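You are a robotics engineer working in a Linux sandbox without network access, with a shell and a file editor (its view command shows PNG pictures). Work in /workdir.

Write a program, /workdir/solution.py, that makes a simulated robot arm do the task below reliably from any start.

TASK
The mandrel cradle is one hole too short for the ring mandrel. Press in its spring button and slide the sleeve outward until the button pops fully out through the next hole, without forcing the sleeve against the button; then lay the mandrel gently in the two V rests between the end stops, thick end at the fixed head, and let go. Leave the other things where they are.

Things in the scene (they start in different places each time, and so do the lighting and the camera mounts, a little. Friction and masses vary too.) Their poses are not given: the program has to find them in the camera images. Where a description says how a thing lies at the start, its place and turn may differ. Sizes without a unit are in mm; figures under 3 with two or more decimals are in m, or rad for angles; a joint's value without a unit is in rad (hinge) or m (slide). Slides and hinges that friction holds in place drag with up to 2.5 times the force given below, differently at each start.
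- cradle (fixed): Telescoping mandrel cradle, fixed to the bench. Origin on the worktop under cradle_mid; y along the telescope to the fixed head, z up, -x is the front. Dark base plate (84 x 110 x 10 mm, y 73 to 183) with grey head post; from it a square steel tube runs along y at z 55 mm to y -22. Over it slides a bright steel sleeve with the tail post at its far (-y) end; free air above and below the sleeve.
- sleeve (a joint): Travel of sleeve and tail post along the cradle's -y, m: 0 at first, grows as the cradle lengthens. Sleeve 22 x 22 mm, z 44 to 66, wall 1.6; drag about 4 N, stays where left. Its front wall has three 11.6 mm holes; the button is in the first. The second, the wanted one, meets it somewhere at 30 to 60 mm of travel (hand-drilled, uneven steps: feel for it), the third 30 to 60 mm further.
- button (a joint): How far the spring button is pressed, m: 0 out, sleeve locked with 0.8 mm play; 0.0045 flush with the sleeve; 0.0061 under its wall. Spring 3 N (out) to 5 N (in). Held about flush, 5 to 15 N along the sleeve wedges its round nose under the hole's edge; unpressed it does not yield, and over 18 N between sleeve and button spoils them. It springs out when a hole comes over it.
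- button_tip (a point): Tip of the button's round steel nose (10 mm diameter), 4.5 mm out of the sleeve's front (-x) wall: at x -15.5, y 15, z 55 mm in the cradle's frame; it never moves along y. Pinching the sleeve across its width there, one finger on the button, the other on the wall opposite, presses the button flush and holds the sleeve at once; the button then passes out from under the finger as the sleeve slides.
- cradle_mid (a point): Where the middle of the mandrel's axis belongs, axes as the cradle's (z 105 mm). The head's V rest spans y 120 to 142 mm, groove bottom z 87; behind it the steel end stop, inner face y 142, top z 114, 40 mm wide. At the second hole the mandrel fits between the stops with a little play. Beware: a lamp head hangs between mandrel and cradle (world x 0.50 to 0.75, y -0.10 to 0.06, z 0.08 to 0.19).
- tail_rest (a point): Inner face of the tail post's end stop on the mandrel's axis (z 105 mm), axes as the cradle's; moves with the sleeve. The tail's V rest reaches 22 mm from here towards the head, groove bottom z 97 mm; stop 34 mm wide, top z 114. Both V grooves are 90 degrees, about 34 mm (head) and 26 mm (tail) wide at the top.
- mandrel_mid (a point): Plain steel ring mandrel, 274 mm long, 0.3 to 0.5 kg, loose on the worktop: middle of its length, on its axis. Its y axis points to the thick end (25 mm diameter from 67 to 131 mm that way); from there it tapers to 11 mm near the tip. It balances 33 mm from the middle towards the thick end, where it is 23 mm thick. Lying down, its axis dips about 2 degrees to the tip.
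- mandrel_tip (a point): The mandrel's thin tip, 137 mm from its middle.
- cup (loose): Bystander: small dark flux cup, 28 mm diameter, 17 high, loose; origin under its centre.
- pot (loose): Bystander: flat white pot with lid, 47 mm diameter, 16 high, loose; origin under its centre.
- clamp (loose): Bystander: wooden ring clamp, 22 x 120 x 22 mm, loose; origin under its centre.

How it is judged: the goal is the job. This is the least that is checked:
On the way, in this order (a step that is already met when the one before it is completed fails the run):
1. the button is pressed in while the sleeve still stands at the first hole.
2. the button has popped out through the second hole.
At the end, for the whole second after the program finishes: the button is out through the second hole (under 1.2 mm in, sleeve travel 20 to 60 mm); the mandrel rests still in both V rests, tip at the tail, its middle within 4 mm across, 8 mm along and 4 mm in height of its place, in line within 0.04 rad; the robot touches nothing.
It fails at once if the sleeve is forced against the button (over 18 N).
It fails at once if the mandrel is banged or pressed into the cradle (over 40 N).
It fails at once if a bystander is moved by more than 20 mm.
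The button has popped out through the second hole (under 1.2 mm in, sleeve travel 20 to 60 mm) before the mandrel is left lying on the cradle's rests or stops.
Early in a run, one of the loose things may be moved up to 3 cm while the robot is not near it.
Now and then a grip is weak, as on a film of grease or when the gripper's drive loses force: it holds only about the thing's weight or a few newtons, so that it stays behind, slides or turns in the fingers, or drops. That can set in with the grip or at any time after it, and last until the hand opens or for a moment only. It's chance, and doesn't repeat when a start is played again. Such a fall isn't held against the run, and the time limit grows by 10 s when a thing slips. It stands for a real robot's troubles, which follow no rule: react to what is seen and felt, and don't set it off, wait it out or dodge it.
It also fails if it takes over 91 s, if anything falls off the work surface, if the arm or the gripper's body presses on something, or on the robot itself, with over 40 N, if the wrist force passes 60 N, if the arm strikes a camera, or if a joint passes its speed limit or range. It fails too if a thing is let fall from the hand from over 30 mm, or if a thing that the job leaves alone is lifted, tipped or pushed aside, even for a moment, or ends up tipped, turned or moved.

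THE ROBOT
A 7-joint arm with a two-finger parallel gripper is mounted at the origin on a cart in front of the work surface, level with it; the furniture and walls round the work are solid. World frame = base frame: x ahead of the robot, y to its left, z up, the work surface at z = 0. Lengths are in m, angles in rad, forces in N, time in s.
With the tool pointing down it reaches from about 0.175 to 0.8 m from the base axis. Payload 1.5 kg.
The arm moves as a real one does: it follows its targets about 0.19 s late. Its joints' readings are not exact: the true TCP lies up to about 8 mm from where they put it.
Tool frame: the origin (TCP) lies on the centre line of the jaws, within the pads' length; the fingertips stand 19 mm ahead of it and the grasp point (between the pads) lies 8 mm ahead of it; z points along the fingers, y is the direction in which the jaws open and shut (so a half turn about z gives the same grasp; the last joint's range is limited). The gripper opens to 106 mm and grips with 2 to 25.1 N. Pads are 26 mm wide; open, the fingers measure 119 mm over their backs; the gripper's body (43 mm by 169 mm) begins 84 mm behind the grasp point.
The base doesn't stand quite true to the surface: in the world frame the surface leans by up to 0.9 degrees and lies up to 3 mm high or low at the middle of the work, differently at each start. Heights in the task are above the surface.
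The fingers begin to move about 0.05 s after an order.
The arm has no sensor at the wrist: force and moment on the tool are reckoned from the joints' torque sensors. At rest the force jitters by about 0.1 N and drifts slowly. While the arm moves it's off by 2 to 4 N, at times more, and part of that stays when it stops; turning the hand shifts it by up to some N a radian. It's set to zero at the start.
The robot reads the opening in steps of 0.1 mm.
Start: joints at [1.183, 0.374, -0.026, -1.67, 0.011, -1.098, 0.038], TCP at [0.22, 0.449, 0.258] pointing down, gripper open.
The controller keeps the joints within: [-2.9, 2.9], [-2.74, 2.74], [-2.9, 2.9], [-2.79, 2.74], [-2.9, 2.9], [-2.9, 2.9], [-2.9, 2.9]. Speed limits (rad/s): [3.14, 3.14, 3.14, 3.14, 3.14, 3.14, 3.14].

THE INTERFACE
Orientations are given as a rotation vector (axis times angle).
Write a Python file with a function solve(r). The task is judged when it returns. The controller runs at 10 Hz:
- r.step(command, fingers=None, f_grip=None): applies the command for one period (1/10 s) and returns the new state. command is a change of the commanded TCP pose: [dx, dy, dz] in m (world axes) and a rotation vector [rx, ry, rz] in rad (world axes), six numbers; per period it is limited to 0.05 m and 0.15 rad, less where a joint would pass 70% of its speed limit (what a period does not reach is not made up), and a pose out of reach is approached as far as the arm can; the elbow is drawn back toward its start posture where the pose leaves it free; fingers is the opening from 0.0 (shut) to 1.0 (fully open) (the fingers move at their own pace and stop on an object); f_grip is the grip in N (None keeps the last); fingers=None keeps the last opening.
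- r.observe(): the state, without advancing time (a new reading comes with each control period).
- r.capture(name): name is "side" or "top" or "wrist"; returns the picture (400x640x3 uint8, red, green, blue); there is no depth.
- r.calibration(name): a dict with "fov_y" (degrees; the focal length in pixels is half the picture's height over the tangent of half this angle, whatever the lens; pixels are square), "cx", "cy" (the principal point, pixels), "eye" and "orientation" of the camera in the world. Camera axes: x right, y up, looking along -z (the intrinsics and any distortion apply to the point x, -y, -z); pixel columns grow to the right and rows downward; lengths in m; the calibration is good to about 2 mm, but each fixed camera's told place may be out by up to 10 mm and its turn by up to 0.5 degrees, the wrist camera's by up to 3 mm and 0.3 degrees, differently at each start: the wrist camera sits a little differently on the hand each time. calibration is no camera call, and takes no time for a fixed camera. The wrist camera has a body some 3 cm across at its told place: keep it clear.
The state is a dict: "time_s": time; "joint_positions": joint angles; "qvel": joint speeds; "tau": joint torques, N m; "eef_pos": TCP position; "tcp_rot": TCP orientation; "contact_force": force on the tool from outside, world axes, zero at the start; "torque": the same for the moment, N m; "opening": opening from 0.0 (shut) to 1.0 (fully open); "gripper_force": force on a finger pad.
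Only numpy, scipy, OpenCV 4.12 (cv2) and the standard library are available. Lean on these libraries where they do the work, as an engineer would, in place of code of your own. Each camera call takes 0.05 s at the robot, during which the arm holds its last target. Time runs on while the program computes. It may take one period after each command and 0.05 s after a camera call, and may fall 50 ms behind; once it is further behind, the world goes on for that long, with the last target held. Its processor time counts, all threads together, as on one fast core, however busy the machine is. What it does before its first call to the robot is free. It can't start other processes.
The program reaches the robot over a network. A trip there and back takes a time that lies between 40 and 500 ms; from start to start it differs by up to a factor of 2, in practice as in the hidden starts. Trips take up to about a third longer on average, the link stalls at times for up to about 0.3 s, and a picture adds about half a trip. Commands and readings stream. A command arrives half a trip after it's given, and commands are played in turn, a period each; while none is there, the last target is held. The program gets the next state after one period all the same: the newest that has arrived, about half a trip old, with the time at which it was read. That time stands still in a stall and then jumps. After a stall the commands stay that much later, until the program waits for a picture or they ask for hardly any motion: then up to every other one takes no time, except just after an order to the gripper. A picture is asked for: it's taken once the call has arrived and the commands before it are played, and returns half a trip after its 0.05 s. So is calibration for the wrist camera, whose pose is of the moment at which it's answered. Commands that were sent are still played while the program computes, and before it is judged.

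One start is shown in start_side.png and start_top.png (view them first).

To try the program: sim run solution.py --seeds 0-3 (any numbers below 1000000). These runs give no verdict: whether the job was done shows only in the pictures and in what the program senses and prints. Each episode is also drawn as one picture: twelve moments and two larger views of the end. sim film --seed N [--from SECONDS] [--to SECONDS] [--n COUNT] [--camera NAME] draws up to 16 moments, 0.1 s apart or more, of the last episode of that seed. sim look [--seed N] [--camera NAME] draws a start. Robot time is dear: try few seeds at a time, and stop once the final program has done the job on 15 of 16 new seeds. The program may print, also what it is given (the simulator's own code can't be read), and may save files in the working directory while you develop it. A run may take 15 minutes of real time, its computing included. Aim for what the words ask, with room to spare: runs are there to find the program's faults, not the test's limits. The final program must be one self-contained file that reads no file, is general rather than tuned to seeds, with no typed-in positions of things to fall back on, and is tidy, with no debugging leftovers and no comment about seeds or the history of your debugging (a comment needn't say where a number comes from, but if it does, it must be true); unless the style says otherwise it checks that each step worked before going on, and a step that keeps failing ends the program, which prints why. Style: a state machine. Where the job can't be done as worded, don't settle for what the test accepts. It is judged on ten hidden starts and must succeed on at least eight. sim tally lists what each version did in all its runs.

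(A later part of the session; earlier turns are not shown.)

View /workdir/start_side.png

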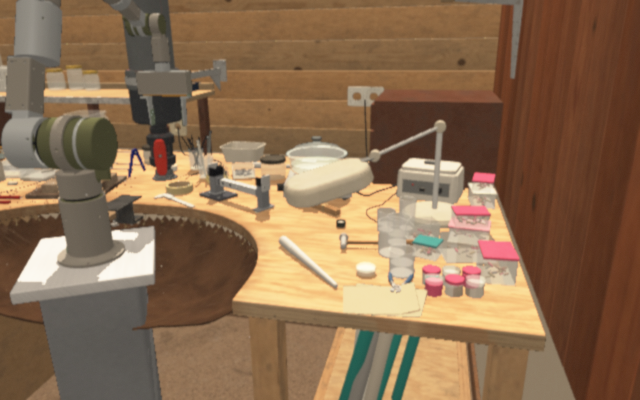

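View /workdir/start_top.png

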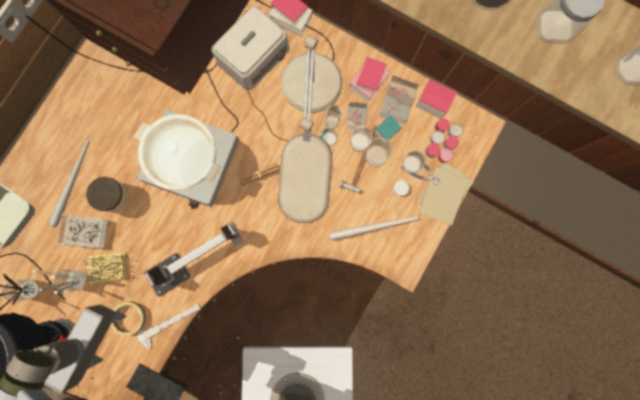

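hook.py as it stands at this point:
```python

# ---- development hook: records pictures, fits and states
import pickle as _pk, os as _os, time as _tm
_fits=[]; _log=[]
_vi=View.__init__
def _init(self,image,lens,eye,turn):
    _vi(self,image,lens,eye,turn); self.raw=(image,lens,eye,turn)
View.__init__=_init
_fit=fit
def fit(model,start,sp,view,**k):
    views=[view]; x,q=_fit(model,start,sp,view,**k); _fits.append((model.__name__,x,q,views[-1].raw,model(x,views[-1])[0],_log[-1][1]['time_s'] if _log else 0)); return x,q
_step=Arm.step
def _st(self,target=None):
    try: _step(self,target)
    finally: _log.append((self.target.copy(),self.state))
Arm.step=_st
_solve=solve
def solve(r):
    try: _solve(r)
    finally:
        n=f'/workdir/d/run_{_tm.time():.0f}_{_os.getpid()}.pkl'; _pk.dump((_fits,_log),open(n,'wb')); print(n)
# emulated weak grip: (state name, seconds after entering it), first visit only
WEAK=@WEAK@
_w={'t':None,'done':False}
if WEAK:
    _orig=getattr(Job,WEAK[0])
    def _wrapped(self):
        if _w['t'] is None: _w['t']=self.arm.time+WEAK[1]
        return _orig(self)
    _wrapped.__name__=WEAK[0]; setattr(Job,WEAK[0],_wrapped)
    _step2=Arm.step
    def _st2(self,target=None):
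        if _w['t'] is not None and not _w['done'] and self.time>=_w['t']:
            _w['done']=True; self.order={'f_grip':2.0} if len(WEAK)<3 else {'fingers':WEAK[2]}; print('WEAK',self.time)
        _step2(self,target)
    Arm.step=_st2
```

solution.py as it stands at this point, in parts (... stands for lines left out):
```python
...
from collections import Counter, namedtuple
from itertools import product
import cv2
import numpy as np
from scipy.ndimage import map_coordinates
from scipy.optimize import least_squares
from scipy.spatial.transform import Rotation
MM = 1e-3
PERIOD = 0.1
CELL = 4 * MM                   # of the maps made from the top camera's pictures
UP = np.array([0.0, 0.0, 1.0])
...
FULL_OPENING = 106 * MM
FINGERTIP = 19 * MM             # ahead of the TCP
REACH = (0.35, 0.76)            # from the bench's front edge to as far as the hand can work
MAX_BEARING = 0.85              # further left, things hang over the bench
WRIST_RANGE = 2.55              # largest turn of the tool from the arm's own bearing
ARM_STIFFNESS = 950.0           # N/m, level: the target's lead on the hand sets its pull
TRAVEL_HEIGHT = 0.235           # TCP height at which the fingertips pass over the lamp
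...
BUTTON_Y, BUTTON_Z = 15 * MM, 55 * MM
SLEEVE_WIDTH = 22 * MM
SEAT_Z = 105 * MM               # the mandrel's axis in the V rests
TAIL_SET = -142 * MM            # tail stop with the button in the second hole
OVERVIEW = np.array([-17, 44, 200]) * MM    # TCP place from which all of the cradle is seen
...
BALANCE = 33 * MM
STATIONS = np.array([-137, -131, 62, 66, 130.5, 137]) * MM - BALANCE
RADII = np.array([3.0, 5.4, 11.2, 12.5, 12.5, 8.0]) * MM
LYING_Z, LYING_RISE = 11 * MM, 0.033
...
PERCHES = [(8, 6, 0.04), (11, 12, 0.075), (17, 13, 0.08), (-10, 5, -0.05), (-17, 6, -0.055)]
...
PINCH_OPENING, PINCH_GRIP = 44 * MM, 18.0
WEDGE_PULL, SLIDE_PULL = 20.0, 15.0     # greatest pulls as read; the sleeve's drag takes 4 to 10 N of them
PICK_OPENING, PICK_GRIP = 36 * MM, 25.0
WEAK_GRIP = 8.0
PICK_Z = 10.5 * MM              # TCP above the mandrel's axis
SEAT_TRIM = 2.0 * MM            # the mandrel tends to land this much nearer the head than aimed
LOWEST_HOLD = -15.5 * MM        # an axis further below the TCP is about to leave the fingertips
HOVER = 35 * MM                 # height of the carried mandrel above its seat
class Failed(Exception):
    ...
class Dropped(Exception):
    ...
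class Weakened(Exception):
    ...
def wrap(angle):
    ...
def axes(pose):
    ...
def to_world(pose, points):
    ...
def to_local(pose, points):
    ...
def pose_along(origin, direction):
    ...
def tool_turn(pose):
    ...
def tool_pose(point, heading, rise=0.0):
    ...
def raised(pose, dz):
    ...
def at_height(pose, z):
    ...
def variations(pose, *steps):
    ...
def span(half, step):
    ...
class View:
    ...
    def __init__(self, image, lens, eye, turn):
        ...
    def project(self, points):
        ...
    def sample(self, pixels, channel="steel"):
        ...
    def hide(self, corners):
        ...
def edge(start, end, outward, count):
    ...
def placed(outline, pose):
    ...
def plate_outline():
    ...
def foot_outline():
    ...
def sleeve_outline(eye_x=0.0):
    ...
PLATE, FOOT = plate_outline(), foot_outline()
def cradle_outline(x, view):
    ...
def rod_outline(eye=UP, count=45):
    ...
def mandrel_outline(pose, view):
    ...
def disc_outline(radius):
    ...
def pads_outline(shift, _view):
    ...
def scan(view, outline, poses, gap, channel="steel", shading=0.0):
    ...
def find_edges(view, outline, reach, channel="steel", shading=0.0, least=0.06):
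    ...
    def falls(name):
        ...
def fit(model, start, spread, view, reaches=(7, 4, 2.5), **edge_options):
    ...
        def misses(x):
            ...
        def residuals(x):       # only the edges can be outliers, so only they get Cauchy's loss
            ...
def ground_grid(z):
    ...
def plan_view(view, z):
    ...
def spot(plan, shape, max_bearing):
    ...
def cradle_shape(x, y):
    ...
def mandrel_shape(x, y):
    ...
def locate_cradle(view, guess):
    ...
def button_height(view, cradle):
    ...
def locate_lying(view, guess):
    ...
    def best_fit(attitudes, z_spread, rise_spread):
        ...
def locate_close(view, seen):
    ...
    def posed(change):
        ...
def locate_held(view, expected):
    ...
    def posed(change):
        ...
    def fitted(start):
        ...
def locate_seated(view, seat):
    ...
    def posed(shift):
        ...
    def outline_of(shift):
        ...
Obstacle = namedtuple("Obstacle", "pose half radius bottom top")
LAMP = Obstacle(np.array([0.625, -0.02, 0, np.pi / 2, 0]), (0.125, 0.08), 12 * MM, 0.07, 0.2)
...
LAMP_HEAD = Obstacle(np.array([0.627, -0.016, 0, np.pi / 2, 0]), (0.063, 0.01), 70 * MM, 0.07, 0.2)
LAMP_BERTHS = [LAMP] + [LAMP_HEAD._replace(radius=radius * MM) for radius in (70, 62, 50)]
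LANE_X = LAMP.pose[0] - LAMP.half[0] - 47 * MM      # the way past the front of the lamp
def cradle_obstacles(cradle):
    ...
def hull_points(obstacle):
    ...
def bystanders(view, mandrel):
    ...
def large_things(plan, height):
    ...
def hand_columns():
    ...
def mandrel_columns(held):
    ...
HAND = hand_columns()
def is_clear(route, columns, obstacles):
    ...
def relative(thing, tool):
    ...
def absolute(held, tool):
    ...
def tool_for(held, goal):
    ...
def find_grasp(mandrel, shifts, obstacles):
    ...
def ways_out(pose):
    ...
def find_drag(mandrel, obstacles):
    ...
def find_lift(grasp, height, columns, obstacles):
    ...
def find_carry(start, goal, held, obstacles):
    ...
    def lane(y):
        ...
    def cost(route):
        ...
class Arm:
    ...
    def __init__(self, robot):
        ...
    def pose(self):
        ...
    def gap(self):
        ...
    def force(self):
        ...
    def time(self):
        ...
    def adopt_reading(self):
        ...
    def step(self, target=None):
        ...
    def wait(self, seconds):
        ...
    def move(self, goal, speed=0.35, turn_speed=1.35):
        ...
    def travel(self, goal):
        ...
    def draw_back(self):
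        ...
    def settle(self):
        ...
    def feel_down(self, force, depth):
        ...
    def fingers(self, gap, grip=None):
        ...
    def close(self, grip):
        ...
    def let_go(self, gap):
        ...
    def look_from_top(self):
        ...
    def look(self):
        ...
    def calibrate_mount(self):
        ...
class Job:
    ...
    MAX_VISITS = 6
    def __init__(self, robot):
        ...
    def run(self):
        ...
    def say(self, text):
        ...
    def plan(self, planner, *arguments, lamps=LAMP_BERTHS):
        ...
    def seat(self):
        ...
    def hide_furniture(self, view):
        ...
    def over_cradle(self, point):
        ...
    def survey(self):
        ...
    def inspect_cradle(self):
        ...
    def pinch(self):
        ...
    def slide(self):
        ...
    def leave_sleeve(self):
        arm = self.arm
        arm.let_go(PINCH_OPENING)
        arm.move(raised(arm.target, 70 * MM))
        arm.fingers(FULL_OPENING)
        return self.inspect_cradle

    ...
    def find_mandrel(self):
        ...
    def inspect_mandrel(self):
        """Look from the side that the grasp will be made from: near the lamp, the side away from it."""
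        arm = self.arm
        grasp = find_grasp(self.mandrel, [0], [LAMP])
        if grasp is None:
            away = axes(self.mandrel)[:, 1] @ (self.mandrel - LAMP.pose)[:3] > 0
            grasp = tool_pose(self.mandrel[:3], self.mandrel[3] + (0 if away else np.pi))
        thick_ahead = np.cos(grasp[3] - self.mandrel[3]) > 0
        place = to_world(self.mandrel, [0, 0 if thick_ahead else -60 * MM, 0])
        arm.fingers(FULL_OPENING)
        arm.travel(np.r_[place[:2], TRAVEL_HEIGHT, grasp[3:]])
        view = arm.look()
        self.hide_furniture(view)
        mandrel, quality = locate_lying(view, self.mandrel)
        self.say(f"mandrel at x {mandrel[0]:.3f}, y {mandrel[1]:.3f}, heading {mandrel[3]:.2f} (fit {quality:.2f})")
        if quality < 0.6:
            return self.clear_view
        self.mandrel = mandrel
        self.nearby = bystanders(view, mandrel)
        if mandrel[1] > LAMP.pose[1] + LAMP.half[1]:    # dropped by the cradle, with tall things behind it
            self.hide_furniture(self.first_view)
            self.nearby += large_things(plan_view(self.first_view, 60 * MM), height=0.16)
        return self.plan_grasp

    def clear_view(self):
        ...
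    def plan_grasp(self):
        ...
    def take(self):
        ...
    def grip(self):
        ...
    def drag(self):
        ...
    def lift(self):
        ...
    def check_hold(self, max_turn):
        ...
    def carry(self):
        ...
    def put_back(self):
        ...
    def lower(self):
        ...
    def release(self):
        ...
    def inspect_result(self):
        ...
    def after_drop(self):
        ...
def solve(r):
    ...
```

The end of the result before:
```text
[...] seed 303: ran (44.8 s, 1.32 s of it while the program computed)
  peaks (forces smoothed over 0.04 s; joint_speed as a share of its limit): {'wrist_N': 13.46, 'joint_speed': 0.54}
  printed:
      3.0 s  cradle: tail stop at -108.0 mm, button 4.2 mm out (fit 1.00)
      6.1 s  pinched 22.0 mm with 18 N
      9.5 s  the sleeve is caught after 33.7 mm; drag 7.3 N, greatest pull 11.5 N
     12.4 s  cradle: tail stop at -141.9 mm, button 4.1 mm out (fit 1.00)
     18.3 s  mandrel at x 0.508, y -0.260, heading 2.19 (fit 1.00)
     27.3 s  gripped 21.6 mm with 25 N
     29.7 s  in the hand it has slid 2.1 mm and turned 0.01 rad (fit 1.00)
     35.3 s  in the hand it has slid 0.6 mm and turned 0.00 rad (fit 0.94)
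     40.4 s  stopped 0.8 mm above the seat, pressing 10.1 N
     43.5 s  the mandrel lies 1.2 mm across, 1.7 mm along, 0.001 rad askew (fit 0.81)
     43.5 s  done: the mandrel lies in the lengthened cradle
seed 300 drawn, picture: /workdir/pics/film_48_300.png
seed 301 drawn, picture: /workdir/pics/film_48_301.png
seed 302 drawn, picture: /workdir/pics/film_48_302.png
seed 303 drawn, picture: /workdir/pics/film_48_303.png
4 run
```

```bash
cd /workdir && sim run solution.py --seeds 304-307 | grep -v drawn
```

```text
seed 304: ran (64.43 s, 1.54 s of it while the program computed)
  peaks (forces smoothed over 0.04 s; joint_speed as a share of its limit): {'wrist_N': 18.26, 'joint_speed': 0.52}
  printed:
      3.7 s  cradle: tail stop at -107.6 mm, button 4.3 mm out (fit 1.00)
      6.8 s  pinched 21.9 mm with 18 N
     11.2 s  the sleeve is caught after 34.4 mm; drag 12.2 N, greatest pull 18.2 N
     14.3 s  cradle: tail stop at -141.4 mm, button 4.2 mm out (fit 1.00)
     20.1 s  mandrel at x 0.498, y -0.152, heading 1.87 (fit 1.00)
     30.5 s  gripped 20.7 mm with 25 N
     30.5 s  drawing the mandrel out to where it can be grasped
     38.9 s  mandrel at x 0.481, y -0.188, heading 1.87 (fit 1.00)
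     47.0 s  gripped 22.0 mm with 25 N
     49.5 s  in the hand it has slid 1.7 mm and turned 0.00 rad (fit 1.00)
     55.0 s  in the hand it has slid 0.4 mm and turned 0.02 rad (fit 0.95)
     60.2 s  stopped 0.6 mm above the seat, pressing 10.2 N
     63.1 s  the mandrel lies 0.3 mm across, 1.5 mm along, 0.001 rad askew (fit 0.64)
     63.1 s  done: the mandrel lies in the lengthened cradle
seed 305: ran (50.05 s, 1.36 s of it while the program computed)
  peaks (forces smoothed over 0.04 s; joint_speed as a share of its limit): {'wrist_N': 13.53, 'joint_speed': 0.53}
  printed:
      3.0 s  cradle: tail stop at -107.8 mm, button 4.0 mm out (fit 1.00)
      6.2 s  pinched 22.0 mm with 18 N
      9.9 s  the sleeve is caught after 34.5 mm; drag 7.9 N, greatest pull 14.3 N
     12.9 s  cradle: tail stop at -143.1 mm, button 4.3 mm out (fit 1.00)
     19.1 s  mandrel at x 0.505, y -0.195, heading -1.54 (fit 1.00)
     28.3 s  gripped 21.8 mm with 25 N
     31.7 s  in the hand it has slid 1.6 mm and turned 0.03 rad (fit 1.00)
     40.7 s  in the hand it has slid 1.7 mm and turned 0.02 rad (fit 0.93)
     45.8 s  stopped 0.9 mm above the seat, pressing 11.4 N
     48.7 s  the mandrel lies -0.1 mm across, 2.8 mm along, 0.001 rad askew (fit 0.81)
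     48.7 s  done: the mandrel lies in the lengthened cradle
seed 306: ran (63.79 s, 1.77 s of it while the program computed)
  peaks (forces smoothed over 0.04 s; joint_speed as a share of its limit): {'wrist_N': 15.33, 'joint_speed': 0.54}
  printed:
      3.3 s  cradle: tail stop at -108.1 mm, button 4.4 mm out (fit 1.00)
      6.3 s  pinched 22.0 mm with 18 N
      9.9 s  the sleeve is caught after 33.6 mm; drag 9.5 N, greatest pull 14.7 N
     12.9 s  cradle: tail stop at -141.3 mm, button 4.4 mm out (fit 1.00)
     19.6 s  mandrel at x 0.532, y -0.129, heading 1.40 (fit 1.00)
     30.2 s  gripped 19.3 mm with 25 N
     30.2 s  drawing the mandrel out to where it can be grasped
     35.1 s  mandrel at x 0.501, y -0.174, heading 1.40 (fit 1.00)
     43.4 s  gripped 22.1 mm with 25 N
     46.8 s  in the hand it has slid 1.7 mm and turned 0.01 rad (fit 1.00)
     53.7 s  in the hand it has slid 2.4 mm and turned 0.07 rad (fit 0.80)
     59.4 s  stopped -1.1 mm above the seat, pressing 10.2 N
     62.4 s  the mandrel lies -0.2 mm across, -1.5 mm along, 0.002 rad askew (fit 0.67)
     62.4 s  done: the mandrel lies in the lengthened cradle
seed 307: ran (63.78 s, 1.54 s of it while the program computed)
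  peaks (forces smoothed over 0.04 s; joint_speed as a share of its limit): {'wrist_N': 18.35, 'joint_speed': 0.54}
  printed:
      4.0 s  cradle: tail stop at -107.5 mm, button 4.4 mm out (fit 1.00)
      7.0 s  pinched 22.0 mm with 18 N
     11.2 s  the sleeve is caught after 34.4 mm; drag 13.1 N, greatest pull 18.0 N
     14.2 s  cradle: tail stop at -141.6 mm, button 4.5 mm out (fit 1.00)
     20.5 s  mandrel at x 0.457, y -0.059, heading 1.61 (fit 1.00)
     33.6 s  gripped 15.4 mm with 25 N
     33.6 s  drawing the mandrel out to where it can be grasped
     39.5 s  mandrel at x 0.455, y -0.173, heading 1.61 (fit 1.00)
     46.6 s  gripped 22.3 mm with 11 N
     49.2 s  in the hand it has slid 2.3 mm and turned 0.00 rad (fit 1.00)
     54.8 s  in the hand it has slid 2.3 mm and turned 0.00 rad (fit 0.84)
     59.5 s  stopped 1.4 mm above the seat, pressing 9.5 N
     62.4 s  the mandrel lies 0.3 mm across, 2.1 mm along, 0.001 rad askew (fit 0.68)
     62.4 s  done: the mandrel lies in the lengthened cradle
4 run
```

```bash
cd /workdir && sim run solution.py --seeds 308-311 | grep -v drawn
```

```text
seed 308: ran (59.09 s, 1.52 s of it while the program computed)
  peaks (forces smoothed over 0.04 s; joint_speed as a share of its limit): {'wrist_N': 15.05, 'joint_speed': 0.57}
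  printed:
      3.0 s  cradle: tail stop at -107.8 mm, button 4.1 mm out (fit 1.00)
      6.3 s  pinched 22.0 mm with 18 N
     10.5 s  the sleeve is caught after 34.3 mm; drag 9.2 N, greatest pull 15.5 N
     13.5 s  cradle: tail stop at -142.4 mm, button 4.1 mm out (fit 1.00)
     19.6 s  mandrel at x 0.477, y -0.150, heading 1.98 (fit 1.00)
     30.5 s  gripped 19.8 mm with 25 N
     30.5 s  drawing the mandrel out to where it can be grasped
     35.1 s  mandrel at x 0.466, y -0.188, heading 1.98 (fit 1.00)
     41.8 s  gripped 22.0 mm with 25 N
     44.2 s  in the hand it has slid 0.4 mm and turned 0.01 rad (fit 1.00)
     49.1 s  in the hand it has slid 0.7 mm and turned 0.03 rad (fit 0.93)
     54.8 s  stopped -0.4 mm above the seat, pressing 9.9 N
     57.7 s  the mandrel lies -0.1 mm across, 1.6 mm along, 0.001 rad askew (fit 1.00)
     57.7 s  done: the mandrel lies in the lengthened cradle
seed 309: ran (45.03 s, 1.35 s of it while the program computed)
  peaks (forces smoothed over 0.04 s; joint_speed as a share of its limit): {'wrist_N': 14.26, 'joint_speed': 0.58}
  printed:
      3.2 s  cradle: tail stop at -107.7 mm, button 4.0 mm out (fit 1.00)
      6.2 s  pinched 21.9 mm with 18 N
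      9.7 s  the sleeve is caught after 34.3 mm; drag 7.6 N, greatest pull 12.6 N
     12.4 s  cradle: tail stop at -142.5 mm, button 4.1 mm out (fit 1.00)
     18.8 s  mandrel at x 0.525, y -0.157, heading 1.97 (fit 1.00)
     28.0 s  gripped 20.8 mm with 25 N
     31.3 s  in the hand it has slid 3.2 mm and turned 0.02 rad (fit 1.00)
     36.5 s  in the hand it has slid 0.5 mm and turned 0.09 rad (fit 0.81)
     40.6 s  stopped 2.8 mm above the seat, pressing 10.2 N
     43.6 s  the mandrel lies 1.1 mm across, -0.2 mm along, 0.001 rad askew (fit 1.00)
     43.6 s  done: the mandrel lies in the lengthened cradle
seed 310: ran (67.98 s, 1.53 s of it while the program computed)
  peaks (forces smoothed over 0.04 s; joint_speed as a share of its limit): {'wrist_N': 15.34, 'joint_speed': 0.55}
  printed:
      3.2 s  cradle: tail stop at -107.5 mm, button 4.5 mm out (fit 1.00)
      6.3 s  pinched 22.0 mm with 18 N
     10.8 s  the sleeve is caught after 34.3 mm; drag 11.3 N, greatest pull 15.6 N
     13.8 s  cradle: tail stop at -141.7 mm, button 4.4 mm out (fit 1.00)
     19.9 s  mandrel at x 0.530, y -0.142, heading 1.95 (fit 1.00)
     29.6 s  gripped 19.1 mm with 25 N
     29.6 s  drawing the mandrel out to where it can be grasped
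     38.3 s  mandrel at x 0.499, y -0.185, heading 1.95 (fit 1.00)
     50.4 s  gripped 21.6 mm with 25 N
     52.8 s  in the hand it has slid 0.3 mm and turned 0.01 rad (fit 1.00)
     57.8 s  in the hand it has slid 0.6 mm and turned 0.13 rad (fit 0.89)
     63.6 s  stopped -0.9 mm above the seat, pressing 11.2 N
     66.6 s  the mandrel lies 1.0 mm across, 1.9 mm along, 0.001 rad askew (fit 1.00)
     66.6 s  done: the mandrel lies in the lengthened cradle
seed 311: ran (62.02 s, 1.56 s of it while the program computed)
  peaks (forces smoothed over 0.04 s; joint_speed as a share of its limit): {'wrist_N': 12.2, 'joint_speed': 0.59}
  printed:
      3.4 s  cradle: tail stop at -107.8 mm, button 4.4 mm out (fit 1.00)
      6.6 s  pinched 21.9 mm with 18 N
      9.8 s  the sleeve is caught after 34.4 mm; drag 8.0 N, greatest pull 14.0 N
     12.8 s  cradle: tail stop at -142.2 mm, button 4.1 mm out (fit 1.00)
     16.3 s  mandrel at x 0.491, y 0.001, heading 1.50 (fit 1.00)
     28.5 s  gripped 12.9 mm with 25 N
     28.5 s  drawing the mandrel out to where it can be grasped
     34.9 s  mandrel at x 0.473, y -0.145, heading 1.50 (fit 1.00)
     43.1 s  gripped 21.0 mm with 25 N
     46.5 s  in the hand it has slid 1.5 mm and turned 0.01 rad (fit 0.97)
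     51.5 s  in the hand it has slid 0.1 mm and turned 0.07 rad (fit 0.94)
     57.5 s  stopped -1.0 mm above the seat, pressing 10.3 N
     60.6 s  the mandrel lies 2.0 mm across, -0.5 mm along, -0.001 rad askew (fit 1.00)
     60.6 s  done: the mandrel lies in the lengthened cradle
4 run
```

```bash
cd /workdir && sim run solution.py --seeds 312-315 | grep -v drawn; cat ends.py; python3 ends.py 300 301 302 303 304 305 306 307; cp m.png m1.png; python3 ends.py 308 309 310 311 312 313 314 315; cp m.png m2.png
```

```text
seed 312: ran (52.56 s, 1.36 s of it while the program computed)
  peaks (forces smoothed over 0.04 s; joint_speed as a share of its limit): {'wrist_N': 15.77, 'joint_speed': 0.49}
  printed:
      3.4 s  cradle: tail stop at -108.7 mm, button 4.4 mm out (fit 1.00)
      6.2 s  pinched 22.0 mm with 18 N
     10.4 s  the sleeve is caught after 34.0 mm; drag 9.1 N, greatest pull 14.0 N
     13.5 s  cradle: tail stop at -143.1 mm, button 4.2 mm out (fit 1.00)
     20.5 s  mandrel at x 0.499, y -0.266, heading -2.19 (fit 1.00)
     30.0 s  gripped 21.9 mm with 25 N
     32.4 s  in the hand it has slid 1.4 mm and turned 0.00 rad (fit 1.00)
     42.9 s  in the hand it has slid 1.0 mm and turned 0.01 rad (fit 0.86)
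     48.1 s  stopped 0.8 mm above the seat, pressing 11.4 N
     51.2 s  the mandrel lies 0.5 mm across, 2.6 mm along, 0.001 rad askew (fit 0.96)
     51.2 s  done: the mandrel lies in the lengthened cradle
seed 313: ran (42.28 s, 1.32 s of it while the program computed)
  peaks (forces smoothed over 0.04 s; joint_speed as a share of its limit): {'wrist_N': 13.39, 'joint_speed': 0.59}
  printed:
      2.9 s  cradle: tail stop at -108.9 mm, button 4.3 mm out (fit 1.00)
      6.1 s  pinched 22.0 mm with 18 N
      9.5 s  the sleeve is caught after 34.0 mm; drag 6.5 N, greatest pull 12.0 N
     12.4 s  cradle: tail stop at -142.9 mm, button 4.2 mm out (fit 1.00)
     17.4 s  mandrel at x 0.536, y -0.222, heading 1.79 (fit 1.00)
     24.4 s  gripped 21.7 mm with 25 N
     26.8 s  in the hand it has slid 0.7 mm and turned 0.01 rad (fit 1.00)
     32.8 s  in the hand it has slid 1.2 mm and turned 0.01 rad (fit 0.83)
     38.0 s  stopped 0.3 mm above the seat, pressing 10.7 N
     40.9 s  the mandrel lies -0.3 mm across, 1.4 mm along, 0.001 rad askew (fit 0.93)
     40.9 s  done: the mandrel lies in the lengthened cradle
seed 314: ran (42.83 s, 1.3 s of it while the program computed)
  peaks (forces smoothed over 0.04 s; joint_speed as a share of its limit): {'wrist_N': 13.2, 'joint_speed': 0.6}
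  printed:
      3.0 s  cradle: tail stop at -107.7 mm, button 4.4 mm out (fit 1.00)
      6.0 s  pinched 22.0 mm with 18 N
      9.2 s  the sleeve is caught after 34.4 mm; drag 9.0 N, greatest pull 13.9 N
     12.1 s  cradle: tail stop at -142.2 mm, button 4.2 mm out (fit 1.00)
     17.3 s  mandrel at x 0.521, y -0.233, heading 1.62 (fit 1.00)
     24.5 s  gripped 21.7 mm with 25 N
     26.9 s  in the hand it has slid 0.3 mm and turned 0.00 rad (fit 1.00)
     32.8 s  in the hand it has slid 0.1 mm and turned 0.01 rad (fit 0.82)
     38.5 s  stopped -0.6 mm above the seat, pressing 10.3 N
     41.5 s  the mandrel lies 0.0 mm across, 1.2 mm along, 0.000 rad askew (fit 0.93)
     41.5 s  done: the mandrel lies in the lengthened cradle
seed 315: ran (52.71 s, 1.4 s of it while the program computed)
  peaks (forces smoothed over 0.04 s; joint_speed as a share of its limit): {'wrist_N': 14.81, 'joint_speed': 0.62}
  printed:
      3.2 s  cradle: tail stop at -109.1 mm, button 4.2 mm out (fit 1.00)
      6.4 s  pinched 21.9 mm with 18 N
     10.0 s  the sleeve is caught after 33.6 mm; drag 9.1 N, greatest pull 15.0 N
     13.1 s  cradle: tail stop at -142.7 mm, button 4.1 mm out (fit 1.00)
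     20.0 s  mandrel at x 0.468, y -0.233, heading -2.05 (fit 1.00)
     29.6 s  gripped 21.6 mm with 25 N
     32.9 s  in the hand it has slid 1.9 mm and turned 0.02 rad (fit 1.00)
     43.0 s  in the hand it has slid 2.0 mm and turned 0.03 rad (fit 0.93)
     48.3 s  stopped 1.1 mm above the seat, pressing 12.5 N
     51.3 s  the mandrel lies 0.1 mm across, 2.4 mm along, 0.001 rad askew (fit 0.89)
     51.3 s  done: the mandrel lies in the lengthened cradle
4 run
import sys,glob,os,cv2,numpy as np
rows=[]
for s in sys.argv[1:]:
    im=cv2.imread(max(glob.glob(f'pics/film_*_{s}.png'),key=os.path.getmtime))
    w=im[675:,230:390]; a=cv2.resize(im[80:200,90:260],(320,225)); b=cv2.resize(im[530:650,990:1160],(320,225))
    r=np.hstack([w,np.vstack([a,b])]); cv2.putText(r,s,(5,20),0,.7,(255,255,255),2); rows.append(r)
while len(rows)%4: rows.append(rows[0]*0)
cv2.imwrite('m.png',np.vstack([np.hstack(rows[i:i+4]) for i in range(0,len(rows),4)]))
```

View /workdir/m1.png

View /workdir/m2.png

```bash
cd /workdir && sim tally | tail -15; awk 'length>120' solution.py; python3 -m pyflakes solution.py 2>&1 | head; grep -nE "open\(|pickle|seed" solution.py; ls pics/film_*_311.png
```

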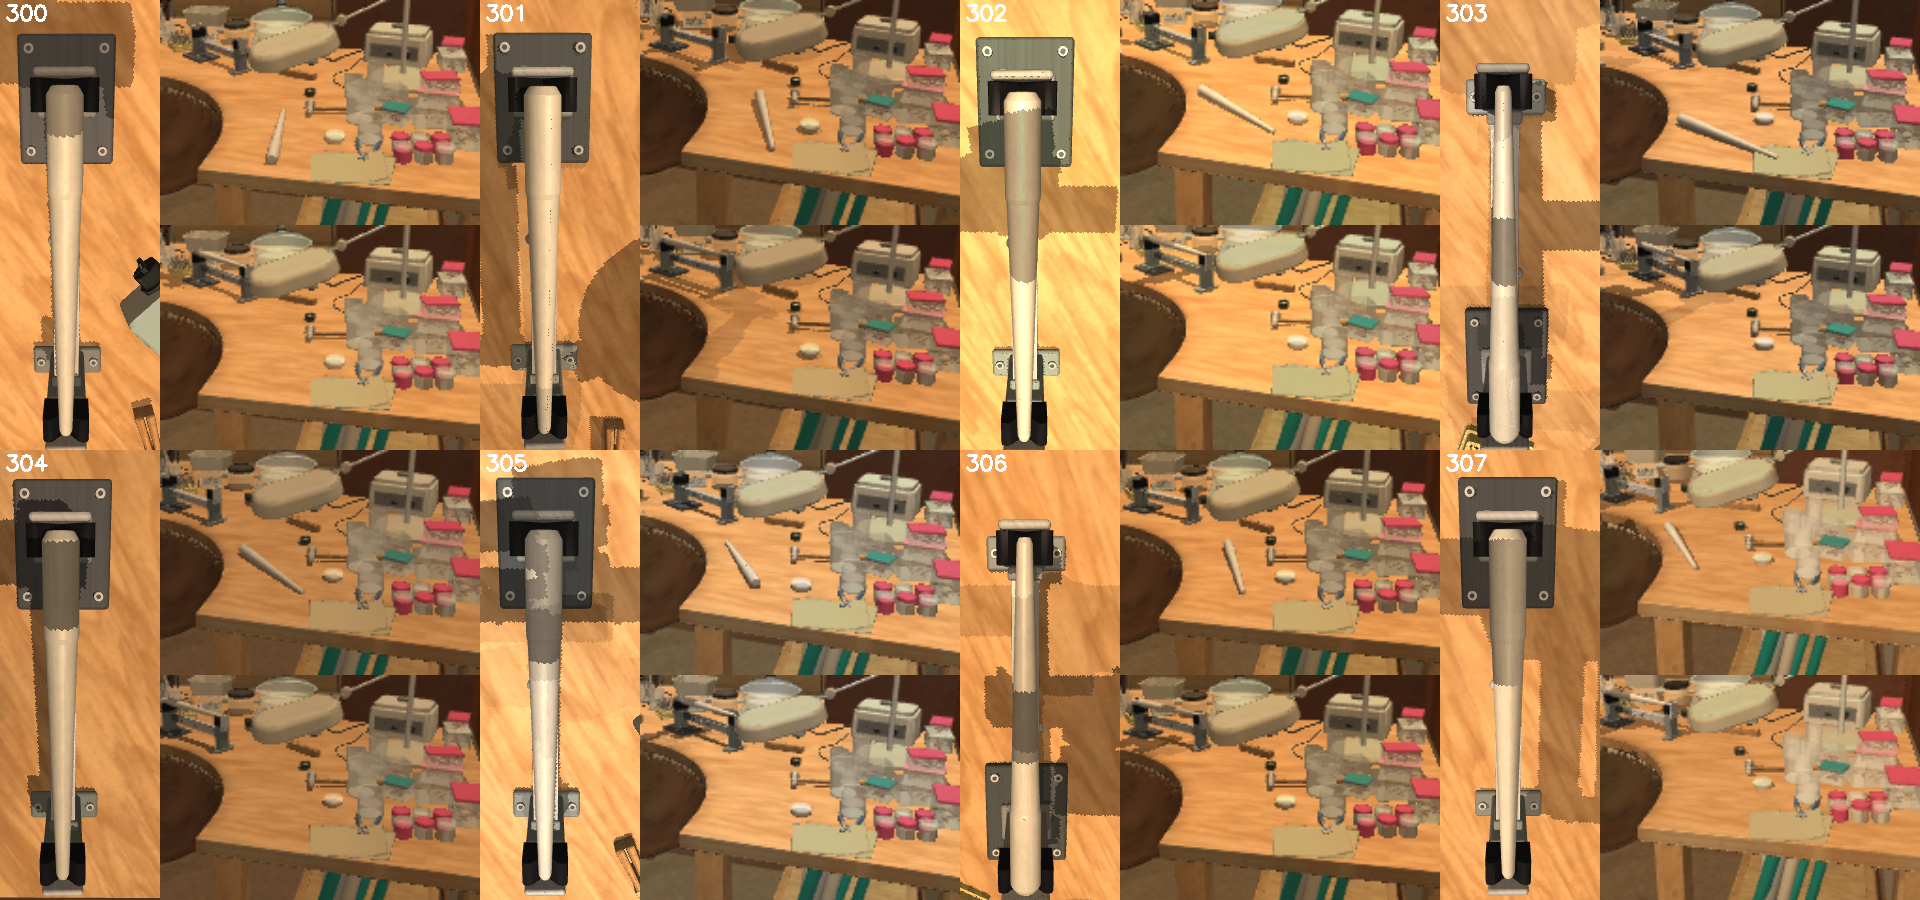

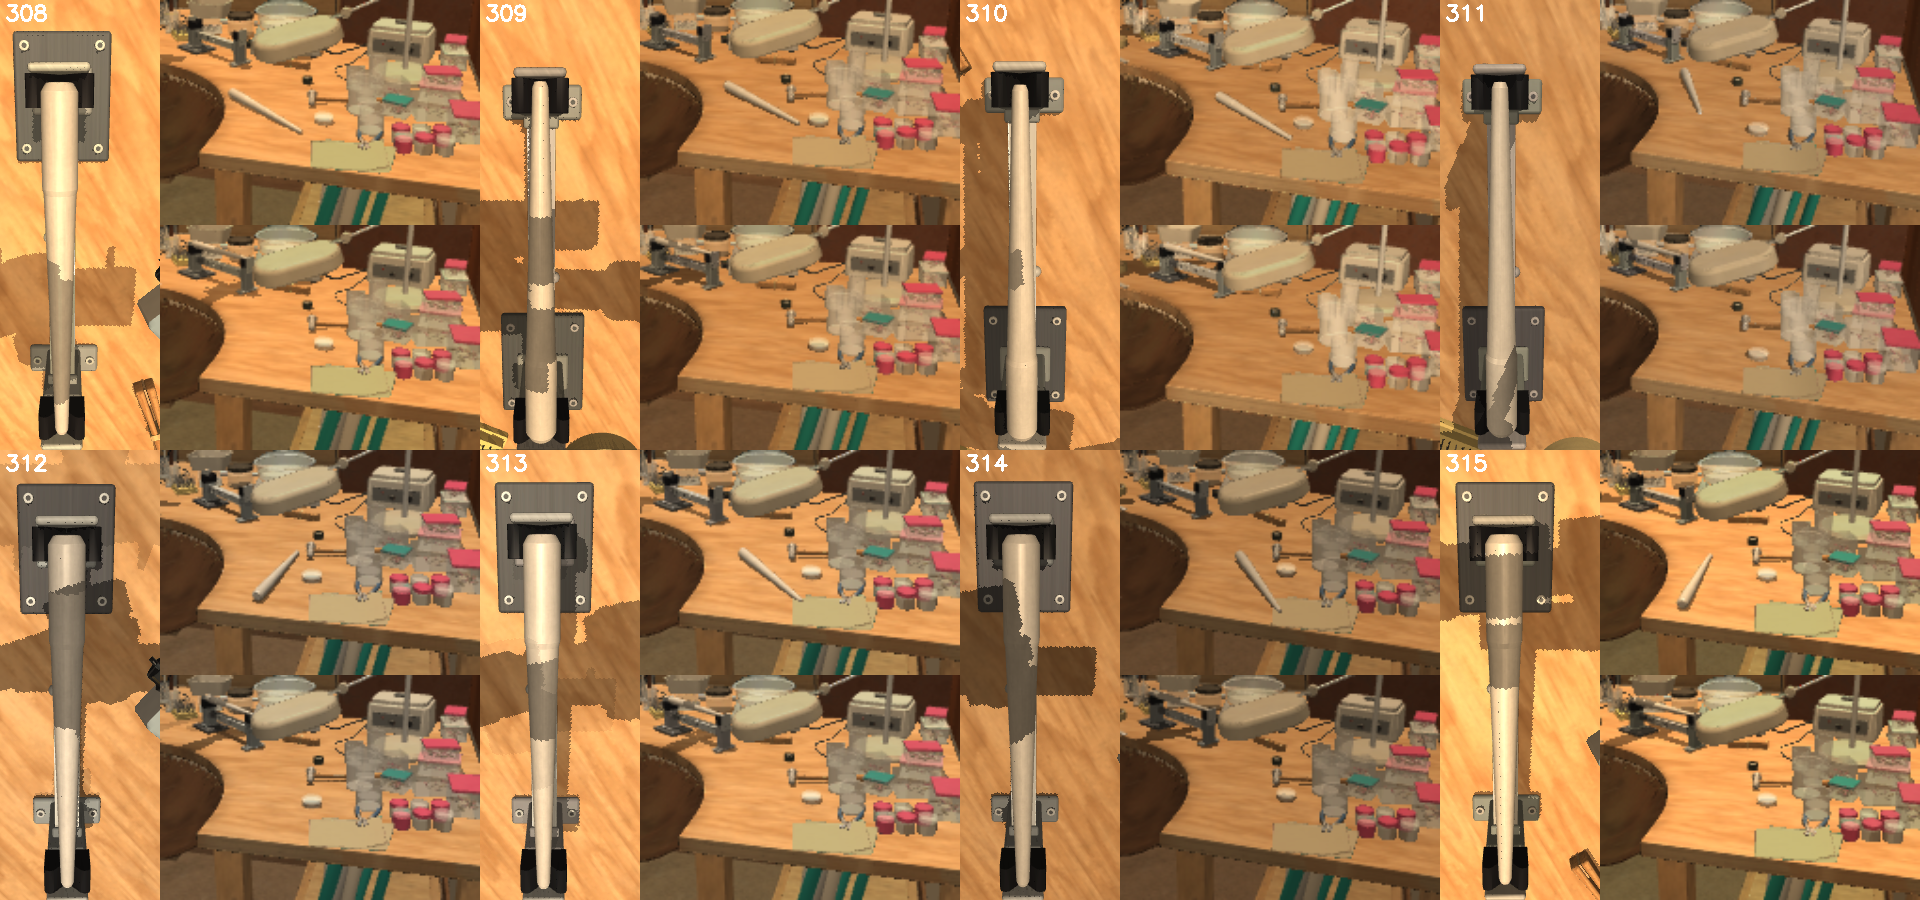

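```text
versions 1-9: 16 runs
version 10, dev_100-105.py: 7 runs, on seeds 31,100-105; peak wrist force 17 N, highest fall 0 mm, largest shift of a thing to be left alone 0 mm
version 11, dev_101.py: 1 runs, on seeds 101; peak wrist force 17 N, highest fall 0 mm, largest shift of a thing to be left alone 0 mm
version 12, dev_6.py: 1 runs, on seeds 6; peak wrist force 12 N, highest fall 40 mm, largest shift of a thing to be left alone 0 mm
version 13, dev_105.py: 1 runs, on seeds 105; peak wrist force 17 N, highest fall 684 mm, largest shift of a thing to be left alone 0 mm
version 14, dev_7.py: 1 runs, on seeds 7; peak wrist force 12 N, highest fall 551 mm, largest shift of a thing to be left alone 0 mm
version 15, dev_b.py: 1 runs, on seeds 111; peak wrist force 41 N, highest fall 6 mm, largest shift of a thing to be left alone 0 mm
version 16, dev_c.py: 1 runs, on seeds 112; peak wrist force 16 N, highest fall 1 mm, largest shift of a thing to be left alone 0 mm
version 17, dev_a.py: 1 runs, on seeds 110; peak wrist force 16 N, highest fall 0 mm, largest shift of a thing to be left alone 11 mm
version 18, solution.py: 12 runs, on seeds 200-211; peak wrist force 16 N, highest fall 0 mm, largest shift of a thing to be left alone 0 mm
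version 19, dev_211.py: 1 runs, on seeds 211; peak wrist force 14 N, highest fall 0 mm, largest shift of a thing to be left alone 0 mm
version 20, dev_211.py: 1 runs, on seeds 211; peak wrist force 14 N, highest fall 0 mm, largest shift of a thing to be left alone 0 mm
version 21, solution.py as it stands: 16 runs, on seeds 300-315; peak wrist force 18 N, highest fall 0 mm, largest shift of a thing to be left alone 0 mm
pics/film_56_311.png
```

```bash
cd /workdir && for f in dev_a.py dev_b.py dev_c.py; do echo == $f; grep -n "^WEAK=" $f; diff <(sed '/---- development hook/,$d' $f) <(sed '/---- development hook/,$d' dev_c.py) | head -8; tail -5 $f; done; sim tally | head -20; ls pics/film_*_110.png
```

```text
== dev_a.py
1184:WEAK=('carry',1.0)
    def _st2(self,target=None):
        if _w['t'] is not None and not _w['done'] and self.time>=_w['t']:
            _w['done']=True; self.order={'f_grip':5.0} if len(WEAK)<3 else {'fingers':WEAK[2]}; print('WEAK',self.time)
        _step2(self,target)
    Arm.step=_st2
== dev_b.py
1184:WEAK=None
def lower(self):
    if not _n[0]: self.held[:3]+=0.012*axes(self.held)[:,1]
    _n[0]+=1
    return _lo(self)
Job.lower=lower
== dev_c.py
1184:WEAK=None
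def lower(self):
    if not _n[0]: self.held[:3]+=-0.011*axes(self.held)[:,1]
    _n[0]+=1
    return _lo(self)
Job.lower=lower
versions 1-9: 16 runs
version 10, dev_100-105.py: 7 runs, on seeds 31,100-105; peak wrist force 17 N, highest fall 0 mm, largest shift of a thing to be left alone 0 mm
version 11, dev_101.py: 1 runs, on seeds 101; peak wrist force 17 N, highest fall 0 mm, largest shift of a thing to be left alone 0 mm
version 12, dev_6.py: 1 runs, on seeds 6; peak wrist force 12 N, highest fall 40 mm, largest shift of a thing to be left alone 0 mm
version 13, dev_105.py: 1 runs, on seeds 105; peak wrist force 17 N, highest fall 684 mm, largest shift of a thing to be left alone 0 mm
version 14, dev_7.py: 1 runs, on seeds 7; peak wrist force 12 N, highest fall 551 mm, largest shift of a thing to be left alone 0 mm
version 15, dev_b.py: 1 runs, on seeds 111; peak wrist force 41 N, highest fall 6 mm, largest shift of a thing to be left alone 0 mm
version 16, dev_c.py: 1 runs, on seeds 112; peak wrist force 16 N, highest fall 1 mm, largest shift of a thing to be left alone 0 mm
version 17, dev_a.py: 1 runs, on seeds 110; peak wrist force 16 N, highest fall 0 mm, largest shift of a thing to be left alone 11 mm
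version 18, solution.py: 12 runs, on seeds 200-211; peak wrist force 16 N, highest fall 0 mm, largest shift of a thing to be left alone 0 mm
version 19, dev_211.py: 1 runs, on seeds 211; peak wrist force 14 N, highest fall 0 mm, largest shift of a thing to be left alone 0 mm
version 20, dev_211.py: 1 runs, on seeds 211; peak wrist force 14 N, highest fall 0 mm, largest shift of a thing to be left alone 0 mm
version 21, solution.py as it stands: 16 runs, on seeds 300-315; peak wrist force 18 N, highest fall 0 mm, largest shift of a thing to be left alone 0 mm
pics/film_29_110.png
```

View /workdir/pics/film_29_110.png

```bash
cd /workdir && sim film --seed 110 --from 22 --to 45 --n 16 --camera wrist;  sim film --seed 110 --from 22 --to 60 --n 16 --camera top; ls -lt d | head -8
```

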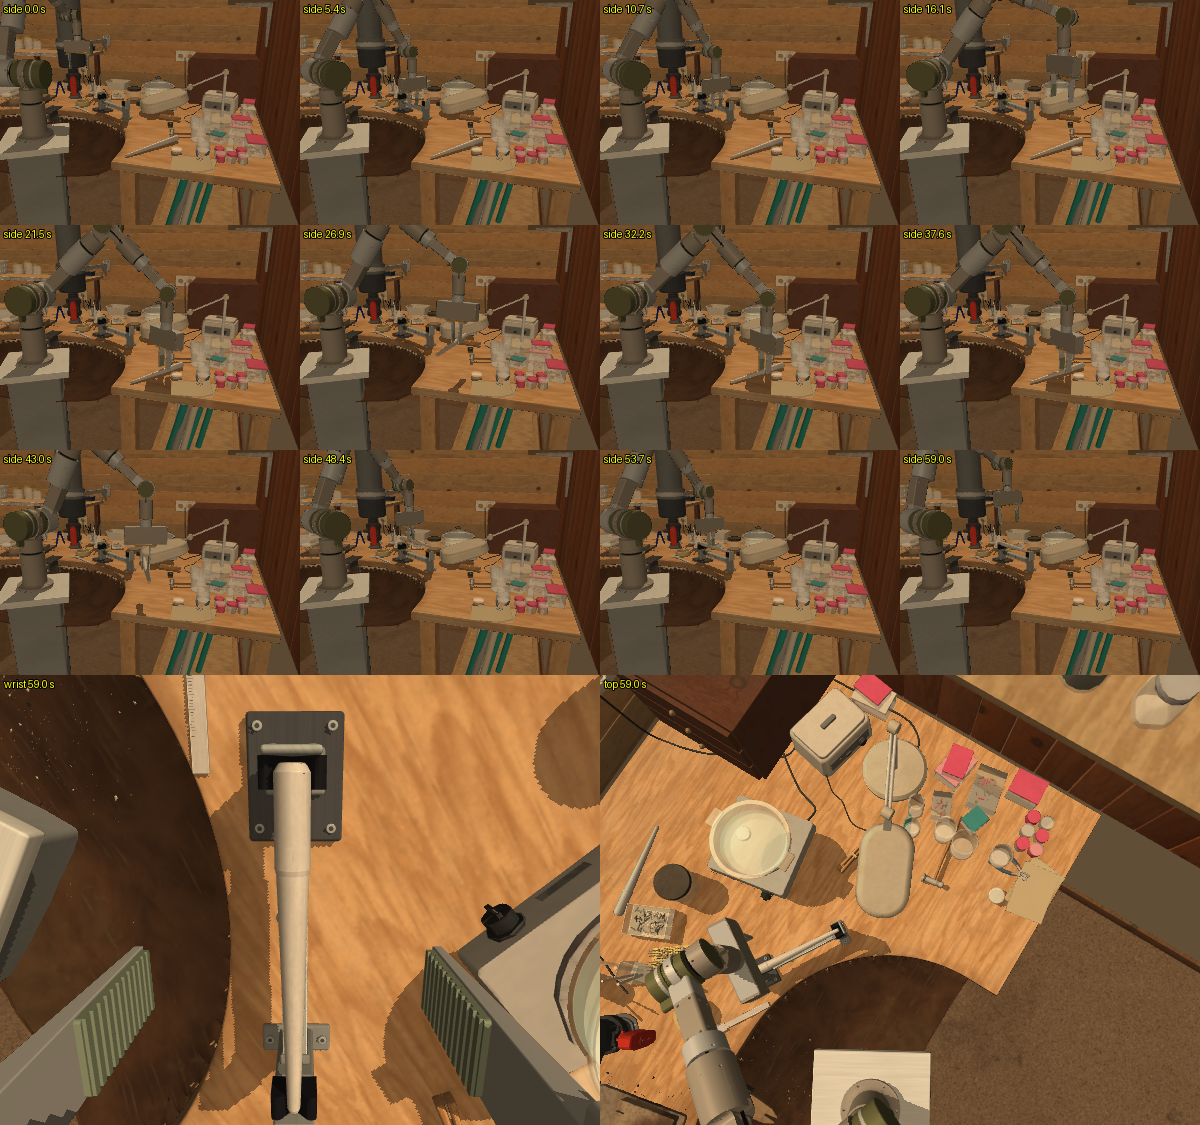

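```text
picture: /workdir/pics/part_8_110.png
picture: /workdir/pics/part_9_110.png
total 230848
-rw-r--r-- 1 agent agent  8063805 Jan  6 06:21 run_1799216517_3561.pkl
-rw-r--r-- 1 agent agent 11948529 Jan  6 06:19 run_1799216363_3467.pkl
-rw-r--r-- 1 agent agent  8812968 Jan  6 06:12 run_1799215957_2915.pkl
-rw-r--r-- 1 agent agent  7995010 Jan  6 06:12 run_1799215948_2918.pkl
-rw-r--r-- 1 agent agent  8001853 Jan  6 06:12 run_1799215947_2920.pkl
-rw-r--r-- 1 agent agent  9761066 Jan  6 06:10 run_1799215816_2732.pkl
-rw-r--r-- 1 agent agent  8831081 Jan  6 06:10 run_1799215816_2734.pkl
```

View /workdir/pics/part_8_110.png

```bash
cd /workdir && python3 - <<'E'
import glob,pickle,numpy as np
from solution import *
np.set_printoptions(suppress=True,precision=3,linewidth=150)
for n in ['2915','2918','2920']:
    F,L=pickle.load(open(glob.glob(f'd/run_*_{n}.pkl')[0],'rb'))
    m=[f for f in F if f[0]=='mandrel_outline' and f[2]>.7]
    print(n,L[-1][1]['time_s'])
    for f in m:
        v=View(*f[3]); v.hide(hull_points(LAMP_HEAD)); print('  ',f[5],f[1],[(o.pose[:3],o.radius) for o in bystanders(v,f[1])])
E
```

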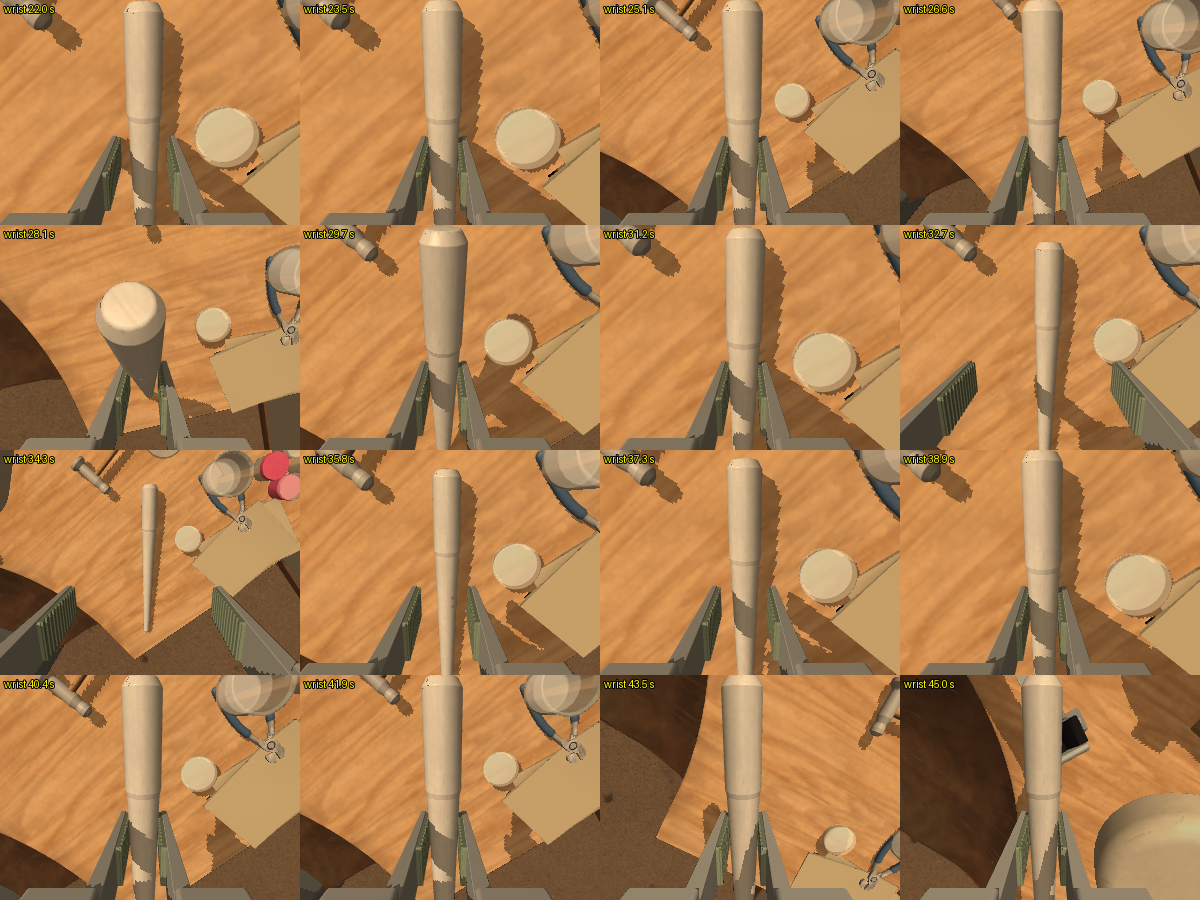

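```text
2915 57.3917
   17.65 [ 0.55  -0.266  0.006  0.378  0.039] [(array([ 0.585, -0.316,  0.009]), 0.0265), (array([ 0.635, -0.126,  0.009]), 0.017)]
   34.0083 [ 0.551 -0.269  0.006  0.349  0.04 ] [(array([ 0.591, -0.324,  0.009]), 0.0265), (array([ 0.701, -0.234,  0.009]), 0.017)]
2918 49.5583
   19.8583 [ 0.5   -0.112  0.01   1.427  0.032] [(array([ 0.64 , -0.242,  0.013]), 0.0265), (array([ 0.365, -0.117,  0.013]), 0.017)]
   30.775 [ 0.482 -0.164  0.007  1.429  0.031] [(array([ 0.642, -0.244,  0.01 ]), 0.0265), (array([ 0.622, -0.169,  0.01 ]), 0.017)]
2920 51.2833
   19.3833 [ 0.478 -0.16   0.012  1.452  0.029] [(array([ 0.643, -0.26 ,  0.015]), 0.0265), (array([ 0.613, -0.175,  0.015]), 0.017)]
   48.7417 [0.538 0.361 0.009 1.532 0.037] [(array([0.428, 0.201, 0.012]), 0.0265), (array([0.498, 0.191, 0.012]), 0.017)]
```

```bash
cd /workdir && python3 - <<'E'
exec(open('ed.py').read())
rep('''        arm.fingers(FULL_OPENING)
        arm.travel(np.r_[place[:2], TRAVEL_HEIGHT, grasp[3:]])
''','''        arm.travel(np.r_[place[:2], TRAVEL_HEIGHT, grasp[3:]])
        arm.fingers(FULL_OPENING)       # only up here, where they cannot push anything aside
''')
save()
E
grep -n "fingers(FULL" -B2 solution.py
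cat solution.py hook.py | sed "s/@WEAK@/('carry',1.0)/; s/'f_grip':2.0/'f_grip':5.0/" > dev_a.py; sim run dev_a.py --seeds 110; sim tally | tail -1
```

```text
943-        arm.let_go(PINCH_OPENING)
944-        arm.move(raised(arm.target, 70 * MM))
945:        arm.fingers(FULL_OPENING)
--
973-        place = to_world(self.mandrel, [0, 0 if thick_ahead else -60 * MM, 0])
974-        arm.travel(np.r_[place[:2], TRAVEL_HEIGHT, grasp[3:]])
975:        arm.fingers(FULL_OPENING)       # only up here, where they cannot push anything aside
--
1148-    def inspect_result(self):
1149-        arm = self.arm
1150:        arm.fingers(FULL_OPENING)
seed 110: ran (63.11 s, 1.56 s of it while the program computed)
  peaks (forces smoothed over 0.04 s; joint_speed as a share of its limit): {'wrist_N': 15.57, 'joint_speed': 0.61}
  printed:
      3.0 s  cradle: tail stop at -108.3 mm, button 4.2 mm out (fit 1.00)
      6.0 s  pinched 22.1 mm with 18 N
      9.6 s  the sleeve is caught after 34.3 mm; drag 9.1 N, greatest pull 15.6 N
     12.4 s  cradle: tail stop at -141.7 mm, button 4.0 mm out (fit 1.00)
     17.7 s  mandrel at x 0.550, y -0.266, heading 0.38 (fit 1.00)
     25.8 s  gripped 21.7 mm with 25 N
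     28.2 s  in the hand it has slid 0.5 mm and turned 0.00 rad (fit 1.00)
    WEAK 29.2417
     29.4 s  the grip has weakened
     29.4 s  putting the mandrel back
     36.7 s  mandrel at x 0.550, y -0.269, heading 0.35 (fit 1.00)
     43.5 s  gripped 21.7 mm with 25 N
     45.9 s  in the hand it has slid 1.1 mm and turned 0.00 rad (fit 1.00)
     53.4 s  in the hand it has slid 1.1 mm and turned 0.00 rad (fit 0.78)
     58.8 s  stopped -0.1 mm above the seat, pressing 12.4 N
     61.8 s  the mandrel lies -0.4 mm across, 1.7 mm along, 0.001 rad askew (fit 0.68)
     61.8 s  done: the mandrel lies in the lengthened cradle
    /workdir/d/run_1799216937_4088.pkl
seed 110 drawn, picture: /workdir/pics/film_61_110.png
1 run
The program as it stands hasn't run.
```

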